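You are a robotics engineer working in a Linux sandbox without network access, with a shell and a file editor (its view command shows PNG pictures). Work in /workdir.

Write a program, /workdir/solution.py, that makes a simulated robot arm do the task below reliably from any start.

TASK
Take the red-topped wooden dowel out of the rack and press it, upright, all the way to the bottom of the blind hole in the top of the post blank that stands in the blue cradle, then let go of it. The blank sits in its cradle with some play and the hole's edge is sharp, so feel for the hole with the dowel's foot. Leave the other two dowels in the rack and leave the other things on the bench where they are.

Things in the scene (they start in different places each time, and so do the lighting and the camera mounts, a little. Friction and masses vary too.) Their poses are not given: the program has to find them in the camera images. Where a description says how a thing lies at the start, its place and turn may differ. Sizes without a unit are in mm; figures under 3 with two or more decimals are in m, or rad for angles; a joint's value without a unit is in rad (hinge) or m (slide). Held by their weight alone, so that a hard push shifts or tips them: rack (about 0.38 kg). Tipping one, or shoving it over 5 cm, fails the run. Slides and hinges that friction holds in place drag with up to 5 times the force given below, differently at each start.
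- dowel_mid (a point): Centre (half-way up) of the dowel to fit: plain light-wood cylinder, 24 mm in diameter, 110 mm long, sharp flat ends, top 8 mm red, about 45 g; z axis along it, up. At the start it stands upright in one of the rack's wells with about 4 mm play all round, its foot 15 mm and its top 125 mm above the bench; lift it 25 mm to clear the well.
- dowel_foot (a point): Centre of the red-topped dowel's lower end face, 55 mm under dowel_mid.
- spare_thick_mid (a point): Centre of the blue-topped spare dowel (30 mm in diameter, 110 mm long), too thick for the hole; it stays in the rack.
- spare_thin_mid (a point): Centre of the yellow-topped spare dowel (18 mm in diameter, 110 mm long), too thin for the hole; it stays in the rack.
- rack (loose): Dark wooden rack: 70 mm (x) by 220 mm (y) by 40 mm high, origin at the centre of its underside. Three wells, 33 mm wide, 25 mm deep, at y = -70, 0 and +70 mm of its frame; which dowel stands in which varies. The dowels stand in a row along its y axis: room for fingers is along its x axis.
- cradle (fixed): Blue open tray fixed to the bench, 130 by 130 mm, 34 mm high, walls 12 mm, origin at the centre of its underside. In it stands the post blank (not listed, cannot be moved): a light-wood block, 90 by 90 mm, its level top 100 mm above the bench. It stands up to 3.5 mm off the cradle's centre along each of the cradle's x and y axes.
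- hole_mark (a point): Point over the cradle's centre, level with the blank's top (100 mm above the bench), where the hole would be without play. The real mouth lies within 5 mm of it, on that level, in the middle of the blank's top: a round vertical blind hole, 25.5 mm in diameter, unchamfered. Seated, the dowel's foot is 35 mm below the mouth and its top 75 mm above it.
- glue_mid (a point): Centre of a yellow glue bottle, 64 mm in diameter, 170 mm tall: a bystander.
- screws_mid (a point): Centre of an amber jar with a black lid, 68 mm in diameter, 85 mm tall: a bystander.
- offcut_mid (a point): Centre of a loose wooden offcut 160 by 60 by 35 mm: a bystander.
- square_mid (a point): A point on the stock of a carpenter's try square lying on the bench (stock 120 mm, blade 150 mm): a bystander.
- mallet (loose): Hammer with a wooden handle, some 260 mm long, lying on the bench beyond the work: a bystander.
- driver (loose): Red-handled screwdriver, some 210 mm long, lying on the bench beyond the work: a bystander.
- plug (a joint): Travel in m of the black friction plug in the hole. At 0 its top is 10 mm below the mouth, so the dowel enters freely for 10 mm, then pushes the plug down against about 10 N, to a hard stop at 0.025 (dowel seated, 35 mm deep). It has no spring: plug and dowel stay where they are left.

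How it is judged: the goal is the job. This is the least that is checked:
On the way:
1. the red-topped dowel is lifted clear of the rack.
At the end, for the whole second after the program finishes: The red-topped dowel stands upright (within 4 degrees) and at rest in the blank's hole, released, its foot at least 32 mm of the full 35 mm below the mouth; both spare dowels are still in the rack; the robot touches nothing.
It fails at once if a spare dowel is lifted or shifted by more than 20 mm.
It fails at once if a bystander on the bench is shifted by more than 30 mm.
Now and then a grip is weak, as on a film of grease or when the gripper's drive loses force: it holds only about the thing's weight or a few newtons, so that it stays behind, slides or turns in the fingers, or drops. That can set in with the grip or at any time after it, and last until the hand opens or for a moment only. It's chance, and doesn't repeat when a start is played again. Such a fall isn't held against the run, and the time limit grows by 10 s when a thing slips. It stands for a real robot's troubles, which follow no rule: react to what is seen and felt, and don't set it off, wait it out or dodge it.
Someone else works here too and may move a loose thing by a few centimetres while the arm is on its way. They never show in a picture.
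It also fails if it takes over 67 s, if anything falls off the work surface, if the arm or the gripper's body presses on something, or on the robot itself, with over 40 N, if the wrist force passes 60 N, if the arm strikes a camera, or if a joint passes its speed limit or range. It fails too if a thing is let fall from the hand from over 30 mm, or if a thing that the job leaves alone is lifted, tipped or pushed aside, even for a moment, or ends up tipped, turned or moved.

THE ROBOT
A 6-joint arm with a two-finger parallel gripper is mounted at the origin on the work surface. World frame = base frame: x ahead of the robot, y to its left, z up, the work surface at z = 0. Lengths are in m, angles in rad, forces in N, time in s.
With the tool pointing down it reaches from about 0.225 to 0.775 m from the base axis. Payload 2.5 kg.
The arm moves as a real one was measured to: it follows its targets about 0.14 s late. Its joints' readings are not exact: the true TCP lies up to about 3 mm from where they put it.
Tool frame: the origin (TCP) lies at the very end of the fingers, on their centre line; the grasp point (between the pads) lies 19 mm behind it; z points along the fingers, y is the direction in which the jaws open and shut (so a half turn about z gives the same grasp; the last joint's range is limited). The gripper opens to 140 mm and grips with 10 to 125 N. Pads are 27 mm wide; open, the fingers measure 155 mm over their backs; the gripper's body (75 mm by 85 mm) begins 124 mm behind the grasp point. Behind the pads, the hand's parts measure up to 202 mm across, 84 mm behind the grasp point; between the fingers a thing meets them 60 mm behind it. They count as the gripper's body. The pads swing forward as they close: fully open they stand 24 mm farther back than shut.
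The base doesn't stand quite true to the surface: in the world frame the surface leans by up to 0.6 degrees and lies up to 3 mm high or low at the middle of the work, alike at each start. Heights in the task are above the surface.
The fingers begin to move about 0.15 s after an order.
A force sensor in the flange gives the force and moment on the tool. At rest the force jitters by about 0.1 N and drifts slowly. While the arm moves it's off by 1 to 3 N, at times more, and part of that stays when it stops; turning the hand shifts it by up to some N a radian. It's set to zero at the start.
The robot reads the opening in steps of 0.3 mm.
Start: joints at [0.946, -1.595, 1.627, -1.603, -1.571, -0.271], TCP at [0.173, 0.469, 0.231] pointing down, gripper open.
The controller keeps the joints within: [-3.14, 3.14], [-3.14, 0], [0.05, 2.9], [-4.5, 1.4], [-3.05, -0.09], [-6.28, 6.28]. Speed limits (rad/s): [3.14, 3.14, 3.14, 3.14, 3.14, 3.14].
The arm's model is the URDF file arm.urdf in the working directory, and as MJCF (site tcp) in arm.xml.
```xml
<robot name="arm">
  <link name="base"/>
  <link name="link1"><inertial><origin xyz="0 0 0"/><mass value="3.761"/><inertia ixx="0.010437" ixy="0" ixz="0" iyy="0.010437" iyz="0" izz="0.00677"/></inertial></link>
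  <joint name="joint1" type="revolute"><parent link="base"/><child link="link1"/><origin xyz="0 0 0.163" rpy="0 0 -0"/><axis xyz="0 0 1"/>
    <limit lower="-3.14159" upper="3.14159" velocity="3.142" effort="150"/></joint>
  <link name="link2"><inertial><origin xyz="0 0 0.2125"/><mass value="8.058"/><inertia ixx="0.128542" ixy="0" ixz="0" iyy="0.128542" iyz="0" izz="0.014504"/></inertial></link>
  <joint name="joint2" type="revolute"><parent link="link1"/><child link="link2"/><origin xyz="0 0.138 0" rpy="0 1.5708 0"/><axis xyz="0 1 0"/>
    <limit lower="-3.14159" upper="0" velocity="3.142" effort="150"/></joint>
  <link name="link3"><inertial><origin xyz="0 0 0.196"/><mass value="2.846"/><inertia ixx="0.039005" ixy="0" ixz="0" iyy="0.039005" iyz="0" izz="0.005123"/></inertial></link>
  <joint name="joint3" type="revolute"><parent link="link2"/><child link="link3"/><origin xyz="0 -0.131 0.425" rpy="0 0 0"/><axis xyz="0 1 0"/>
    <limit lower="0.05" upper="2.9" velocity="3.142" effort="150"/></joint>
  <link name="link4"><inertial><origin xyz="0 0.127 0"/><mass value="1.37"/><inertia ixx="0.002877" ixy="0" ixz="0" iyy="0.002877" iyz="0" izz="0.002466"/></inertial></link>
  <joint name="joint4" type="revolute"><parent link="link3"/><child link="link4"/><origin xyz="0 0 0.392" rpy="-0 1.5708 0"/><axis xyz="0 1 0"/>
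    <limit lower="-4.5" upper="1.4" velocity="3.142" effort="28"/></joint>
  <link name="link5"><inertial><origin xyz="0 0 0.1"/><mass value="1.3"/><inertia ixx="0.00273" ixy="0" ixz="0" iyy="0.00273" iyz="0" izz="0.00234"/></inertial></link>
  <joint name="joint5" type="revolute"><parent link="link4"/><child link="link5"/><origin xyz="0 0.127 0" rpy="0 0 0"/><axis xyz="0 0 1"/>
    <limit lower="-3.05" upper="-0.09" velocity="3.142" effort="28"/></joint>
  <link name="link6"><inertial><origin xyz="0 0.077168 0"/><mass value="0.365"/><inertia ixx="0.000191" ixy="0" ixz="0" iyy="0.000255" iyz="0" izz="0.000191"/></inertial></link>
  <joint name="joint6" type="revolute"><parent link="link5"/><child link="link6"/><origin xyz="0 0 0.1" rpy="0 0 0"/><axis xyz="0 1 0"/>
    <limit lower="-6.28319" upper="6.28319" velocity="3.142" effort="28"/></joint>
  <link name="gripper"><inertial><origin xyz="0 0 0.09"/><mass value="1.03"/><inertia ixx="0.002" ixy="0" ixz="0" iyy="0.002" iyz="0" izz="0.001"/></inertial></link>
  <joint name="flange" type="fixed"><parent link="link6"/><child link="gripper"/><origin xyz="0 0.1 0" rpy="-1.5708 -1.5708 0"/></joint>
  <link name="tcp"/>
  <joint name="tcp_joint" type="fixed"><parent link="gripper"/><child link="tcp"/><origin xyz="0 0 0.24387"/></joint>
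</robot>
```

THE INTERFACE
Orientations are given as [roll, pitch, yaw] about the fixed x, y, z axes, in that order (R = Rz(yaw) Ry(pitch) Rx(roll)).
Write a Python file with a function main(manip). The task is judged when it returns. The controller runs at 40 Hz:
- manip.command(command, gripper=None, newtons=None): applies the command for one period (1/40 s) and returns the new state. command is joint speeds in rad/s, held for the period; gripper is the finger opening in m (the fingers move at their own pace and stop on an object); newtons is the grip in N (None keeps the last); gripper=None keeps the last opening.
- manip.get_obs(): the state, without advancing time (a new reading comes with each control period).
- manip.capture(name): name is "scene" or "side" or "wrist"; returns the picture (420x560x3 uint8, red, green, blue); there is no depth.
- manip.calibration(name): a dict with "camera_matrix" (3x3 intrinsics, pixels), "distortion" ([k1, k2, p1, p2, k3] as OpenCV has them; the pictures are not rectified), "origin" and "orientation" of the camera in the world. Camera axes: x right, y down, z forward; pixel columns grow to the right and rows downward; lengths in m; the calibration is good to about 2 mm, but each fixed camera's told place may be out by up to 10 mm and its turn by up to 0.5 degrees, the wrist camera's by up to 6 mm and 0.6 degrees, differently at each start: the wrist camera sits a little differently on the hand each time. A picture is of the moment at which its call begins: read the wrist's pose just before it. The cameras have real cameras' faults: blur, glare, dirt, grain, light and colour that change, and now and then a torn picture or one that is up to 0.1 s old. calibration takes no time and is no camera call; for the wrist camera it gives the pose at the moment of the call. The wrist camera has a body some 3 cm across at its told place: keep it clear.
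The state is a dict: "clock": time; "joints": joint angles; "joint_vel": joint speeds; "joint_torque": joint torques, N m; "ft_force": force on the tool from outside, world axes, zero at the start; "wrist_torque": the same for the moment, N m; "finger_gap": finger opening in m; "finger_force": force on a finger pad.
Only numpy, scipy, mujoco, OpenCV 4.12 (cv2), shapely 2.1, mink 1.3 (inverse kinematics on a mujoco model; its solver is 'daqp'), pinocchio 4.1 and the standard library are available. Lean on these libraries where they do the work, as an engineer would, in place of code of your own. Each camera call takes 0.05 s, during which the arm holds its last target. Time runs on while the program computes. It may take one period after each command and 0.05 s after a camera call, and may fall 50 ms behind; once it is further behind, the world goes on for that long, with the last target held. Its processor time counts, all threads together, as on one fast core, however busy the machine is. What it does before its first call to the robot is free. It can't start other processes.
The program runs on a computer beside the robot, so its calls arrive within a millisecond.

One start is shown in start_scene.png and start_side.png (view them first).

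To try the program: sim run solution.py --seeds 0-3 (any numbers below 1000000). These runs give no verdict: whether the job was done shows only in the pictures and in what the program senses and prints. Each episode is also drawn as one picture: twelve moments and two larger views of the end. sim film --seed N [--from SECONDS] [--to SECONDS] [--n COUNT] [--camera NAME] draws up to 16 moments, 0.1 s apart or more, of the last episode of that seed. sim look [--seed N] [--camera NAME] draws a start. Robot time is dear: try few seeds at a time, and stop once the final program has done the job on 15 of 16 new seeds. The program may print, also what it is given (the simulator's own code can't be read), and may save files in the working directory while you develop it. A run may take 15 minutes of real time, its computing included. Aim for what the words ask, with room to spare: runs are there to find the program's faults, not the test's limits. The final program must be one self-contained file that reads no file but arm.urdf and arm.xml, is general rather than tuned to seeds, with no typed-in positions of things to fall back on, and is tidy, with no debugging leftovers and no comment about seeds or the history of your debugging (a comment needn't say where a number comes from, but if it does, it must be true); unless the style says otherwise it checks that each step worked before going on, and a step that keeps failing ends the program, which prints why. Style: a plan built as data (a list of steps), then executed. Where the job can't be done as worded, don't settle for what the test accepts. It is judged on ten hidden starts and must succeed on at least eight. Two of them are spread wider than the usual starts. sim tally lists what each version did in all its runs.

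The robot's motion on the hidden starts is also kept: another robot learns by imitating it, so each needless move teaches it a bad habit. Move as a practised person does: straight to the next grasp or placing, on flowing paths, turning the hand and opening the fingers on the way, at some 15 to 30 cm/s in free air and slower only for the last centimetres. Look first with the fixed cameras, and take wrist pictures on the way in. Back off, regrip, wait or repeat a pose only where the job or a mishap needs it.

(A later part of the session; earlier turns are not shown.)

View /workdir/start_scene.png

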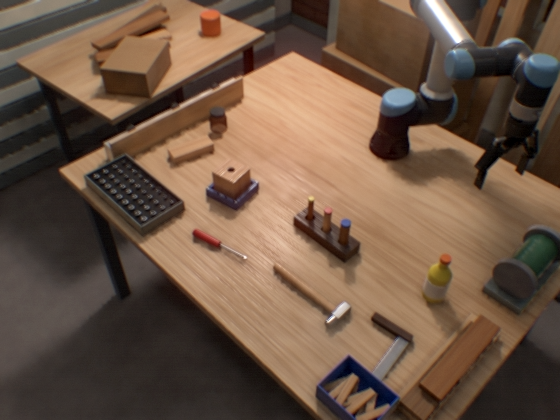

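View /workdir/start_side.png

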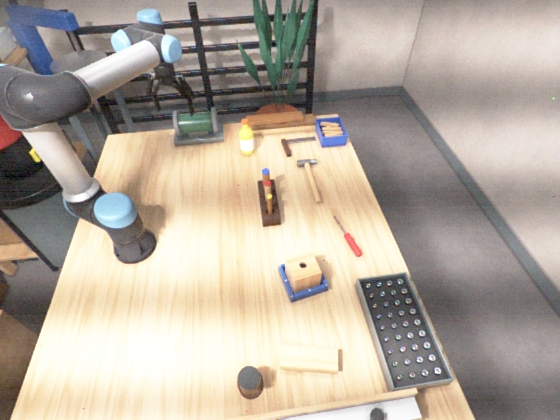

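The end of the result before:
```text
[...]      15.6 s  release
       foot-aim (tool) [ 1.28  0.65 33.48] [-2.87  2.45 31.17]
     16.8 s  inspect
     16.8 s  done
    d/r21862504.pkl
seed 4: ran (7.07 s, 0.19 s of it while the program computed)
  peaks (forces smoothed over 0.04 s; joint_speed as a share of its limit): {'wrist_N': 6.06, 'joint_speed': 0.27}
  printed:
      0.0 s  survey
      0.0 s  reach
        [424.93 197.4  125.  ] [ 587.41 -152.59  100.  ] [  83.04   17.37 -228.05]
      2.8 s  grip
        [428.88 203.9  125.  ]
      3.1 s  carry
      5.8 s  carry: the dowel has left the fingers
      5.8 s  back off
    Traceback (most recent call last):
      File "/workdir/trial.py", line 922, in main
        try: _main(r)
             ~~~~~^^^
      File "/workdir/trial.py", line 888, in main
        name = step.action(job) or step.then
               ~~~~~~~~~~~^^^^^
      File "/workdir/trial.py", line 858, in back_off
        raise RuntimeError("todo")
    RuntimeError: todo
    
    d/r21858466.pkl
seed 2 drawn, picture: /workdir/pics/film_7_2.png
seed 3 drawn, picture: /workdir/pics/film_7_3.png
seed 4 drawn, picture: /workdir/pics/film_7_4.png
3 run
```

```bash
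cd /workdir; cat > show.py <<'E'
import pickle,sys,cv2,numpy as np,mujoco
np.set_printoptions(precision=1,suppress=True,linewidth=200)
log,pics=pickle.load(open(sys.argv[1],'rb')); t0,t1=float(sys.argv[2]),float(sys.argv[3]); st=int(sys.argv[4]) if len(sys.argv)>4 else 0
m=mujoco.MjModel.from_xml_path('arm.xml');d=mujoco.MjData(m)
def fk(q):
    d.qpos[:]=q;mujoco.mj_kinematics(m,d);return d.site_xpos[0].copy()
if st:
  for tag,o,c,g,b,sl in [l for l in log if t0<=l[1]['clock']<=t1][::st]:
    p=fk(o['joints']); v=np.linalg.norm(fk(o['joints']+o['joint_vel']*.01)-p)/.01
    print('%.2f %-8s'%(o['clock'],tag),p*1e3,(g-p)*1e3,'v%.0f'%(v*1e3),o['ft_force']-b,'%.1f %.0f sl%.1f'%(o['finger_gap']*1e3,o['finger_force'],sl*1e3))
T=[]
for i,(tag,n,o,c,im) in enumerate(pics):
    if not t0<=o['clock']<=t1: continue
    im=im[...,::-1].copy(); cv2.putText(im,f'{i} {tag} {o["clock"]:.2f}',(5,20),0,.7,(0,255,0),2); T.append(cv2.resize(im,None,fx=.6,fy=.6,interpolation=cv2.INTER_AREA))
if len(T)>30: T=[T[int(i)] for i in np.linspace(0,len(T)-1,30)]
while len(T)%5: T.append(T[0]*0)
if T: cv2.imwrite('m1.png',np.vstack([np.hstack(T[i:i+5]) for i in range(0,len(T),5)]))
E
python show.py d/r21862504.pkl 3 3.6 1; python show.py d/r21862504.pkl 8 15.8 4;  python show.py d/r21858466.pkl 0 7 3
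```

View /workdir/m1.png

View /workdir/pics/film_7_4.png

```text
3.00 grip     [420.2 182.9  82.6] [ 0.1  0.  -0.6] v10 [-0.3 -0.3 -0.7] 66.0 0 sl0.0
3.02 grip     [420.2 182.9  82.4] [ 0.1  0.  -0.4] v6 [-0.1 -0.4 -0.4] 66.0 0 sl0.0
3.05 grip     [420.2 182.9  82.3] [ 0.1  0.  -0.3] v4 [ 0.  -0.1 -0.5] 66.0 0 sl0.0
3.08 grip     [420.2 182.9  82.2] [ 0.   0.  -0.2] v3 [-0.2 -0.5 -0.3] 61.9 0 sl0.0
3.10 grip     [420.3 182.9  82.1] [ 0.   0.  -0.1] v3 [-0.  -0.4 -0.5] 56.0 0 sl0.0
3.12 grip     [420.2 182.9  82.1] [ 0.   0.  -0.1] v2 [-0.  -0.  -0.5] 49.9 0 sl0.0
3.15 grip     [420.3 183.   82.1] [ 0.   0.  -0.1] v1 [ 0.3 -0.3 -0.5] 43.7 0 sl0.0
3.17 grip     [420.3 182.9  82. ] [ 0.  0. -0.] v0 [-0.   0.1 -0.4] 37.5 0 sl0.0
3.20 grip     [420.3 183.   82. ] [ 0.  0. -0.] v1 [ 0.2 -0.1 -0.5] 31.1 0 sl0.0
3.23 grip     [420.3 183.   82. ] [ 0.  0. -0.] v1 [ 0.3 -0.3 -0.2] 24.9 0 sl0.0
3.25 grip     [420.5 183.   82.2] [-0.2 -0.  -0.2] v13 [-2.5 -0.6 14.3] 20.8 93 sl0.0
3.33 carry    [420.6 183.   82.4] [-0.3 -0.   0.1] v1 [-0.7 -0.2  3.6] 20.3 107 sl0.0
3.35 carry    [420.6 183.   82.4] [-0.3 -0.   0.9] v2 [-0.5 -0.2  3. ] 20.3 107 sl0.0
3.38 carry    [420.5 183.   82.4] [-0.2 -0.   2.2] v4 [ 0.3 -0.4 -0.4] 20.3 107 sl0.0
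3.40 carry    [420.4 183.   82.5] [-0.1 -0.   3.8] v10 [ 0.2 -0.4 -3.7] 20.3 107 sl0.0
3.42 carry    [420.2 182.9  82.8] [0.  0.  5.7] v18 [-0.1 -0.  -3.9] 20.3 108 sl0.0
3.45 carry    [420.1 182.9  83.5] [0.1 0.  7.7] v33 [-0.1 -0.3 -3.8] 20.3 108 sl0.0
3.48 carry    [420.1 182.9  84.5] [ 0.2  0.  13.3] v48 [ 0.5  0.3 -3.7] 21.1 79 sl0.0
3.55 carry    [420.1 182.9  90.4] [ 0.2  0.  15.7] v93 [-0.6  0.8 -2.1] 22.9 23 sl0.0
3.58 put back [420.2 182.9  92.6] [ 0.1 -0.  13. ] v91 [-0.2  0.5 -1.1] 23.1 22 sl0.0
3.60 put back [420.1 182.9  95.2] [ 0.1 -0.   9.6] v109 [-0.5  0.2 -0.5] 23.1 21 sl0.0
8.03 carry    [ 497.4 -156.4  237.2] [  6.6 -30.8  -1.3] v255 [ 0.2 -2.7 -1.4] 20.3 107 sl0.0
8.12 carry    [ 502.6 -179.3  236.1] [  6.2 -28.5  -4.5] v227 [ 0. -1. -2.] 20.3 107 sl0.0
8.28 carry    [ 508.4 -205.4  231.5] [  2.8 -12.8  -4.6] v132 [-0.7 -0.1 -2.2] 20.3 107 sl0.0
8.43 carry    [ 511.3 -218.6  225.9] [ 1.7 -7.2 -5.8] v74 [-0.1 -0.7 -2.1] 20.3 107 sl0.0
8.57 carry    [ 513.  -226.2  218.4] [-1.2 -2.7 -7.8] v61 [ 1.  -0.3 -2.7] 20.3 107 sl0.0
8.72 carry    [ 511.1 -228.3  208.6] [-1.8  0.4 -8.5] v71 [ 0.1 -0.  -3.3] 20.3 107 sl0.0
8.82 carry    [ 509.8 -228.1  202.2] [ -1.1   0.6 -10.8] v73 [-0.5 -0.1 -2.6] 20.3 107 sl0.0
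8.97 carry    [ 508.8 -227.5  191.7] [-0.4  0.3 -9.1] v68 [ 0.8 -0.4 -2. ] 20.3 107 sl0.0
9.12 carry    [ 508.4 -227.3  181.2] [-0.1  0.  -7. ] v61 [ 0.1 -0.7 -2.2] 20.3 107 sl0.0
9.22 enter    [ 508.3 -227.2  176. ] [ 0.  -0.  -1.3] v36 [-0.2  0.2 -0.2] 20.3 107 sl0.0
9.32 enter    [ 508.2 -227.1  174.8] [ 0.1 -0.1  0.5] v5 [-0.5 -0.   0.3] 20.3 107 sl0.0
9.43 enter    [ 508.3 -227.2  175.1] [ 0.   0.  -0.4] v2 [-0.5  0.   0.3] 20.3 107 sl0.0
9.53 enter    [ 508.3 -227.2  174.8] [ 0.   0.  -0.7] v4 [-0.3 -0.3  0.2] 20.3 107 sl0.0
9.68 enter    [ 508.3 -227.2  174.1] [ 0.  -0.  -0.7] v4 [-0.1 -0.2  0.2] 20.3 107 sl0.0
9.78 enter    [ 508.3 -227.2  173.5] [ 0.  -0.  -0.8] v6 [-0.2  0.   0.5] 20.3 107 sl0.0
9.88 enter    [ 508.3 -227.2  172.9] [ 0.  -0.  -0.7] v7 [-0.4 -0.1  0.3] 20.3 107 sl0.0
10.03 enter    [ 508.3 -227.2  172. ] [ 0.  -0.  -0.6] v5 [-0.1  0.1  0.5] 20.3 107 sl0.0
10.12 enter    [ 508.3 -227.2  171.5] [ 0.   0.  -0.8] v5 [0.  0.3 0.5] 20.3 107 sl0.0
10.22 enter    [ 508.3 -227.2  170.9] [ 0.  -0.  -0.7] v7 [0.1 0.1 0.6] 20.3 107 sl0.0
10.38 enter    [ 508.3 -227.2  170. ] [ 0.  -0.  -0.5] v5 [-0.2 -0.2  0.1] 20.3 107 sl0.0
10.47 enter    [ 508.3 -227.2  169.5] [ 0.   0.  -0.8] v7 [-0.7 -0.2  0.1] 20.3 107 sl0.0
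10.57 landed o [ 508.4 -227.2  169.1] [ 0.1  0.4 -0.2] v1 [-1.8  1.3  6.1] 20.3 108 sl0.0
10.68 landed o [ 508.5 -227.   169.2] [ 0.1  0.5 -0.1] v3 [-1.3  0.1  3.2] 20.3 108 sl0.0
10.78 landed o [ 508.6 -226.8  169.2] [-0.4  0.2 -0.3] v2 [-0.4 -0.5  2. ] 20.3 108 sl0.0
10.88 landed o [ 508.4 -226.9  169.2] [-0.2 -0.4 -0.4] v3 [ 0.4 -0.5  2.8] 20.3 108 sl0.0
10.97 landed o [ 508.4 -227.2  169.1] [ 0.4 -0.3 -0.3] v3 [-0.5  0.9  4.4] 20.3 108 sl0.0
11.07 landed o [ 508.8 -227.3  169.1] [ 0.6  0.2 -0.3] v4 [-1.   0.8  4.2] 20.3 108 sl0.0
11.18 landed o [ 509.3 -227.2  169.1] [ 0.3  0.8 -0.3] v5 [-1.3 -0.1  3.7] 20.3 108 sl0.0
11.32 landed o [ 509.5 -226.5  169.1] [-0.3  0.7 -0.3] v6 [-0.3 -0.8  1.6] 20.3 108 sl0.0
11.43 landed o [ 509.3 -225.9  168.8] [-0.1  0.2 -0.4] v6 [-0.4  0.  -0.3] 20.3 108 sl0.0
11.53 landed o [ 509.2 -225.8  168.4] [-0.   0.  -0.4] v5 [-0.2  0.  -0.3] 20.3 108 sl0.0
11.62 landed o [ 509.2 -225.8  168.1] [ 0.  -0.  -0.3] v3 [-0.4  0.3 -0.3] 20.3 108 sl0.0
11.78 landed o [ 509.2 -225.8  167.5] [ 0.  -0.  -0.8] v4 [-0.3 -0.  -0.1] 20.3 108 sl0.0
11.88 landed o [ 509.2 -225.8  166.9] [ 0.   0.  -0.9] v8 [-0.2 -0.  -0. ] 20.3 108 sl0.0
11.97 landed o [ 509.2 -225.8  166.2] [ 0.  -0.  -0.8] v7 [ 0.1  0.1 -0.2] 20.3 108 sl0.0
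12.12 landed o [ 509.2 -225.8  165.1] [ 0. -0. -1.] v9 [-0.   0.2 -0.1] 20.3 108 sl0.0
12.22 landed o [ 509.2 -225.8  164.1] [-0.   0.  -1.5] v11 [-0.3  0.2  0.3] 20.3 108 sl0.0
12.32 landed o [ 509.2 -225.8  163. ] [-0.  -0.  -1.4] v11 [ 0.4 -0.1  0.1] 20.3 108 sl0.0
12.43 landed o [ 509.2 -225.8  161.8] [-0.   0.  -1.3] v12 [ 0.1 -0.5  0.5] 20.3 108 sl0.0
12.57 landed o [ 509.2 -225.8  160.5] [-0.  -0.  -1.4] v9 [0.2 0.4 0.4] 20.3 108 sl0.0
12.68 landed o [ 509.2 -225.8  159.4] [-0.  -0.  -1.4] v12 [ 0.2  0.  -0. ] 20.3 108 sl0.0
12.78 press    [ 509.3 -226.   158.9] [-0.2  0.2 -2.9] v11 [-3.5  1.7 12.4] 20.3 109 sl0.0
12.88 press    [ 509.3 -226.   157.4] [-0.3  0.3 -3. ] v16 [-3.3  1.8 12.2] 20.3 109 sl0.0
12.97 press    [ 509.2 -225.9  155.8] [-0.4  0.3 -2.9] v15 [-2.1  1.5 11.9] 20.3 109 sl0.0
13.12 press    [ 509.1 -225.9  153.6] [-0.4  0.3 -2.1] v11 [-2.1  0.6 12.2] 20.3 109 sl0.0
13.22 press    [ 509.1 -225.9  152.7] [-0.4  0.4 -2.5] v11 [-1.8  0.9 12.4] 20.3 109 sl0.0
13.32 press    [ 509.1 -225.9  151.5] [-0.5  0.4 -2.7] v12 [-1.7  1.2 12.3] 20.3 109 sl0.0
13.43 press    [ 509.1 -225.9  150.2] [-0.5  0.4 -2.7] v13 [-1.5  0.7 12.5] 20.3 109 sl0.0
13.57 press    [ 509.1 -225.9  148.5] [-0.5  0.4 -2.5] v10 [-1.2  1.1 12.1] 20.3 109 sl0.0
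13.68 press    [ 509.1 -225.9  147.4] [-0.5  0.4 -2.7] v13 [-0.8  0.8 12.4] 20.3 109 sl0.0
13.78 press    [ 509.1 -225.9  146. ] [-0.5  0.4 -2.8] v14 [-1.3  0.4 12.9] 20.3 109 sl0.0
13.93 press    [ 509.1 -225.9  144.3] [-0.5  0.4 -2.4] v8 [-0.7  0.9 12.5] 20.3 109 sl0.0
14.03 press    [ 509.1 -225.9  143.2] [-0.5  0.4 -2.7] v13 [-1.2  0.7 12.8] 20.3 109 sl0.0
14.12 press    [ 509.1 -225.9  141.9] [-0.5  0.4 -2.8] v12 [-1.   1.  12.5] 20.3 109 sl0.0
14.28 press    [ 509.1 -225.8  140.1] [-0.5  0.4 -2.3] v8 [-0.6  0.7 12.3] 20.3 109 sl0.0
14.38 press    [ 509.1 -225.8  139.1] [-0.5  0.4 -2.7] v11 [-0.6  0.6 12.7] 20.3 109 sl0.0
14.47 press    [ 509.1 -225.8  138. ] [-0.5  0.4 -2.1] v9 [-0.4  0.2 12.5] 20.3 109 sl0.0
14.62 press    [ 509.1 -225.8  136.9] [-0.6  0.4 -1.8] v5 [-0.8  0.4 12.3] 20.3 109 sl0.0
14.72 press    [ 509.1 -225.9  136.2] [-0.6  0.4 -2.2] v8 [-1.3  0.8 12.6] 20.3 109 sl0.0
14.82 press    [ 509.1 -225.8  135.4] [-0.6  0.4 -2.2] v9 [-0.7  0.5 12.7] 20.3 109 sl0.0
14.93 press    [ 509.1 -225.8  134.5] [-0.6  0.4 -2.2] v8 [-0.8  0.3 12.6] 20.3 109 sl0.0
15.07 press    [ 509.1 -225.9  133.9] [-0.7  0.6 -2.2] v1 [-3.6  1.4 22.1] 20.3 110 sl0.0
15.18 press    [ 509.2 -226.   133.8] [-0.9  0.7 -2.3] v1 [-4.6  2.4 26.8] 20.3 110 sl0.0
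15.28 press    [ 509.1 -226.   133.8] [-1.1  0.9 -2.4] v1 [-4.5  2.5 28.4] 20.3 110 sl0.0
15.43 press    [ 509.  -225.9  133.7] [-1.2  0.9 -2.6] v1 [-3.4  2.4 29.5] 20.3 110 sl0.0
15.53 press    [ 509.  -225.9  133.7] [-1.3  1.  -2.7] v2 [-3.2  2.3 30.8] 20.3 110 sl0.0
15.68 release  [ 508.9 -225.9  133.7] [-1.3  1.  -2. ] v1 [-2.4  2.  31.7] 20.3 110 sl0.0
15.78 release  [ 508.8 -225.7  133.9] [-1.2  0.8 -0.2] v6 [ 2.5 -0.3 15.3] 20.3 109 sl0.0
0.37 reach    [173.2 469.  231.2] [ 0.3 -0.3 -0. ] v1 [-0.2  0.  -0.2] 140.1 0 sl0.0
0.44 reach    [173.5 468.8 231.2] [ 2.7 -3.  -0.2] v13 [-0.3  0.4  0.2] 140.1 0 sl0.0
0.52 reach    [175.  467.2 231. ] [ 6.6 -7.1 -0.6] v49 [-0.4  1.4 -0.2] 136.0 0 sl0.0
0.59 reach    [178.7 463.2 230.7] [ 10.9 -11.7  -0.9] v96 [-0.6  1.8 -0.5] 117.7 0 sl0.0
0.67 reach    [184.9 456.5 230.2] [ 15.3 -16.6  -1.3] v148 [-0.2  1.3  0.1] 98.9 0 sl0.0
0.74 reach    [193.8 447.  229.5] [ 19.6 -21.4  -1.7] v200 [-0.1  1.1 -0.1] 80.2 0 sl0.0
0.82 reach    [205.2 434.9 228.5] [ 21.9 -24.   -1.9] v242 [0.3 0.9 0.6] 66.3 0 sl0.0
0.89 reach    [218.2 421.  227.5] [ 22.7 -25.1  -2. ] v261 [1.  1.3 0.1] 66.0 0 sl0.0
0.97 reach    [231.7 406.6 226.4] [ 23.  -25.4  -2. ] v266 [ 0.4  0.6 -0.5] 66.0 0 sl0.0
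1.04 reach    [245.4 391.9 225.2] [ 23.  -25.5  -2.1] v269 [ 0.2  0.3 -0.2] 66.0 0 sl0.0
1.12 reach    [259.1 377.1 224.1] [ 23.1 -25.6  -2. ] v269 [0.6 0.4 0. ] 66.0 0 sl0.0
1.19 reach    [272.8 362.3 222.9] [ 23.1 -25.6  -2. ] v269 [ 0.   0.8 -0.5] 66.0 0 sl0.0
1.27 reach    [286.5 347.5 221.7] [ 23.1 -25.6  -2. ] v270 [ 0.7  0.1 -0.1] 66.0 0 sl0.0
1.34 reach    [300.2 332.7 220.6] [ 23.1 -25.6  -2. ] v269 [1.  0.1 0.2] 66.0 0 sl0.0
1.42 reach    [314.  317.9 219.5] [ 23.1 -25.7  -2.1] v269 [ 1.6 -0.3  0. ] 66.0 0 sl0.0
1.49 reach    [327.7 303.  218.2] [ 23.1 -25.7  -2.5] v270 [ 1.   0.  -1.5] 66.0 0 sl0.0
1.57 reach    [341.4 288.2 216.8] [ 23.  -25.6  -3.7] v269 [ 0.4 -0.3  0.2] 66.0 0 sl0.0
1.69 reach    [364.4 263.5 212.7] [ 23.9 -22.6  -7.1] v234 [-1.1 -0.1  0.2] 66.0 0 sl0.0
1.77 reach    [378.1 250.7 208.9] [ 24.2 -21.7 -10.8] v265 [ 0.9 -0.8  0.9] 66.0 0 sl0.0
1.89 reach    [402.  229.8 196.8] [ 18.1 -17.4 -16.9] v244 [ 3.5 -1.7 -0.8] 66.0 0 sl0.0
1.97 reach    [412.6 220.  187.6] [ 13.3 -13.2 -20.6] v231 [ 1.5 -0.3  1.1] 66.0 0 sl0.0
2.04 reach    [420.7 212.2 175.8] [  8.   -8.1 -23.3] v204 [ 1.5 -1.1  0.4] 66.0 0 sl0.0
2.17 reach    [427.2 205.6 156.8] [  1.8  -1.9 -17.2] v135 [ 0.9 -0.4  1.3] 66.0 0 sl0.0
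2.24 reach    [428.5 204.4 146.8] [  0.5  -0.7 -16.9] v134 [ 0.8 -0.1  0.2] 66.0 0 sl0.0
2.37 reach    [428.8 203.8 130.1] [  0.1  -0.  -16.4] v111 [ 0.8 -0.5  0.4] 66.0 0 sl0.0
2.44 reach    [429.1 203.8 120.8] [ -0.2   0.1 -16.9] v132 [ 0.8 -0.8  0.5] 66.0 0 sl0.0
2.52 reach    [429.  203.8 110.9] [ -0.2   0.  -16.7] v133 [0.7 0.1 0.4] 66.0 0 sl0.0
2.59 reach    [429.  203.9 101.1] [ -0.1   0.  -14.2] v124 [ 0.3 -0.2  0.3] 66.0 0 sl0.0
2.67 reach    [428.9 203.9  92.7] [ 0.   0.  -9.2] v97 [ 0.6 -0.6 -0.1] 66.0 0 sl0.0
2.74 reach    [428.7 203.8  87. ] [ 0.1  0.  -4.6] v56 [ 0.4  0.4 -0.3] 66.0 0 sl0.0
2.82 grip     [428.8 203.9  84.1] [ 0.1  0.  -2.1] v28 [1.3 0.  0.4] 66.0 0 sl0.0
2.89 grip     [428.8 203.9  82.7] [ 0.1  0.  -0.7] v11 [ 1.  -0.   0.4] 66.0 0 sl0.0
2.97 grip     [428.8 203.9  82.2] [ 0.   0.  -0.2] v4 [1.  0.1 0.3] 61.9 0 sl0.0
3.04 grip     [428.9 203.9  82.1] [ 0.   0.  -0.1] v1 [ 0.7 -0.3  0.1] 43.7 0 sl0.0
3.12 grip     [428.9 203.9  82. ] [ 0. -0. -0.] v1 [ 0.7 -0.2  0.4] 24.9 0 sl0.0
3.24 carry    [429.2 203.9  82.4] [-0.3 -0.   0.9] v1 [-0.2  0.2  2.8] 20.3 107 sl0.0
3.32 carry    [428.8 203.9  82.8] [0.  0.  5.7] v19 [ 0.8  0.1 -3. ] 20.3 107 sl0.0
3.44 carry    [428.7 203.9  90.4] [ 0.2  0.  15.7] v92 [ 1.5 -0.2 -2.7] 20.3 107 sl0.0
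3.52 carry    [428.6 203.8  98.6] [ 0.3  0.1 23.2] v145 [ 0.   0.3 -4.2] 20.3 107 sl0.0
3.59 carry    [428.8 203.9 111.7] [ 0.1  0.  36.3] v201 [ 1.   0.5 -4.6] 20.3 107 sl0.0
3.72 carry    [429.2 203.9 140.9] [-0.1 -0.6 34.1] v239 [ 1.   0.2 -4.2] 20.3 107 sl0.0
3.79 carry    [429.4 203.6 160.4] [ 1.3 -3.7 33.9] v271 [ 0.3  0.9 -3.4] 20.3 107 sl0.0
3.92 carry    [432.  198.8 192.6] [  4.4 -11.9  25.7] v210 [-0.4  1.8 -2.9] 20.3 107 sl0.0
3.99 carry    [434.6 192.3 207.5] [  7.6 -18.1  21. ] v224 [ 0.   0.4 -3.3] 20.3 107 sl0.0
4.07 carry    [439.2 182.  220. ] [ 10.6 -24.9  14.9] v231 [-0.7  1.5 -3.4] 20.3 107 sl0.0
4.14 carry    [445.6 167.9 229.1] [ 12.4 -29.2   8.1] v249 [ 0.   0.7 -2.8] 20.3 107 sl0.0
4.22 carry    [453.1 151.2 234.2] [ 15.9 -37.1   3. ] v259 [ 1.2  0.6 -2.3] 20.3 107 sl0.0
4.34 carry    [466.2 121.4 236.7] [ 13.8 -32.    0.5] v255 [-0.   1.2 -3.8] 20.3 107 sl0.0
4.42 carry    [474.4 103.1 237.1] [ 13.8 -32.1   0.1] v272 [ 0.6  0.4 -2.5] 20.3 107 sl0.0
4.49 carry    [482.7  84.4 237.1] [ 13.8 -32.    0. ] v272 [ 0.5  0.6 -3.9] 20.3 107 sl0.0
4.57 carry    [491.   65.9 237.2] [ 13.8 -31.9  -0. ] v270 [ 0.1  1.4 -3.4] 20.3 107 sl0.0
4.69 carry    [505.2  34.1 237.2] [ 12.9 -30.7  -0.1] v257 [ 2.1 -2.9 -3. ] 20.3 107 sl0.0
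4.77 carry    [512.6  17.  237.2] [ 13.3 -31.9  -0. ] v265 [ 0.7 -0.3 -2.8] 20.3 107 sl0.0
4.84 carry    [520.6  -1.4 237.2] [ 13.3 -31.8  -0.1] v269 [ 0.7  0.7 -2.2] 20.3 107 sl0.0
4.92 carry    [528.5 -19.8 237.2] [ 13.5 -31.8  -0.1] v268 [ 0.7  1.2 -2.8] 20.3 107 sl0.0
4.99 carry    [536.6 -38.2 237.3] [ 16.3 -37.9  -0.1] v268 [ 0.5  0.4 -3.6] 20.3 107 sl0.0
5.12 carry    [550.  -68.7 237.2] [ 13.8 -31.9  -0.3] v256 [-0.   0.9 -3.8] 20.3 107 sl0.0
5.24 carry    [563.7 -99.3 236.6] [ 10.7 -25.1  -2.8] v235 [ 2.1 -2.1 -3.8] 20.3 107 sl0.0
5.32 carry    [ 569.9 -113.6  235.1] [  8.7 -20.2  -4.2] v199 [ 0.8 -0.2 -2.6] 20.3 107 sl0.0
5.44 carry    [ 577.9 -131.8  230.6] [ 7.6 -8.9 -4.4] v111 [-0.3 -0.4 -3.5] 20.3 107 sl0.0
5.52 carry    [ 582.1 -137.4  228.1] [ 9.1 -6.1 -6.3] v91 [ 0.5 -0.1 -3.4] 20.3 107 sl0.0
5.64 carry    [ 589.3 -142.5  222.8] [ 4.9 -3.5 -6.9] v71 [ 0.7  0.8 -2.5] 20.3 107 sl0.0
5.77 carry    [ 593.7 -145.6  215.6] [ 2.  -1.4 -8.2] v69 [ 0.7 -0.1 -3.6] 20.3 107 sl0.0
```

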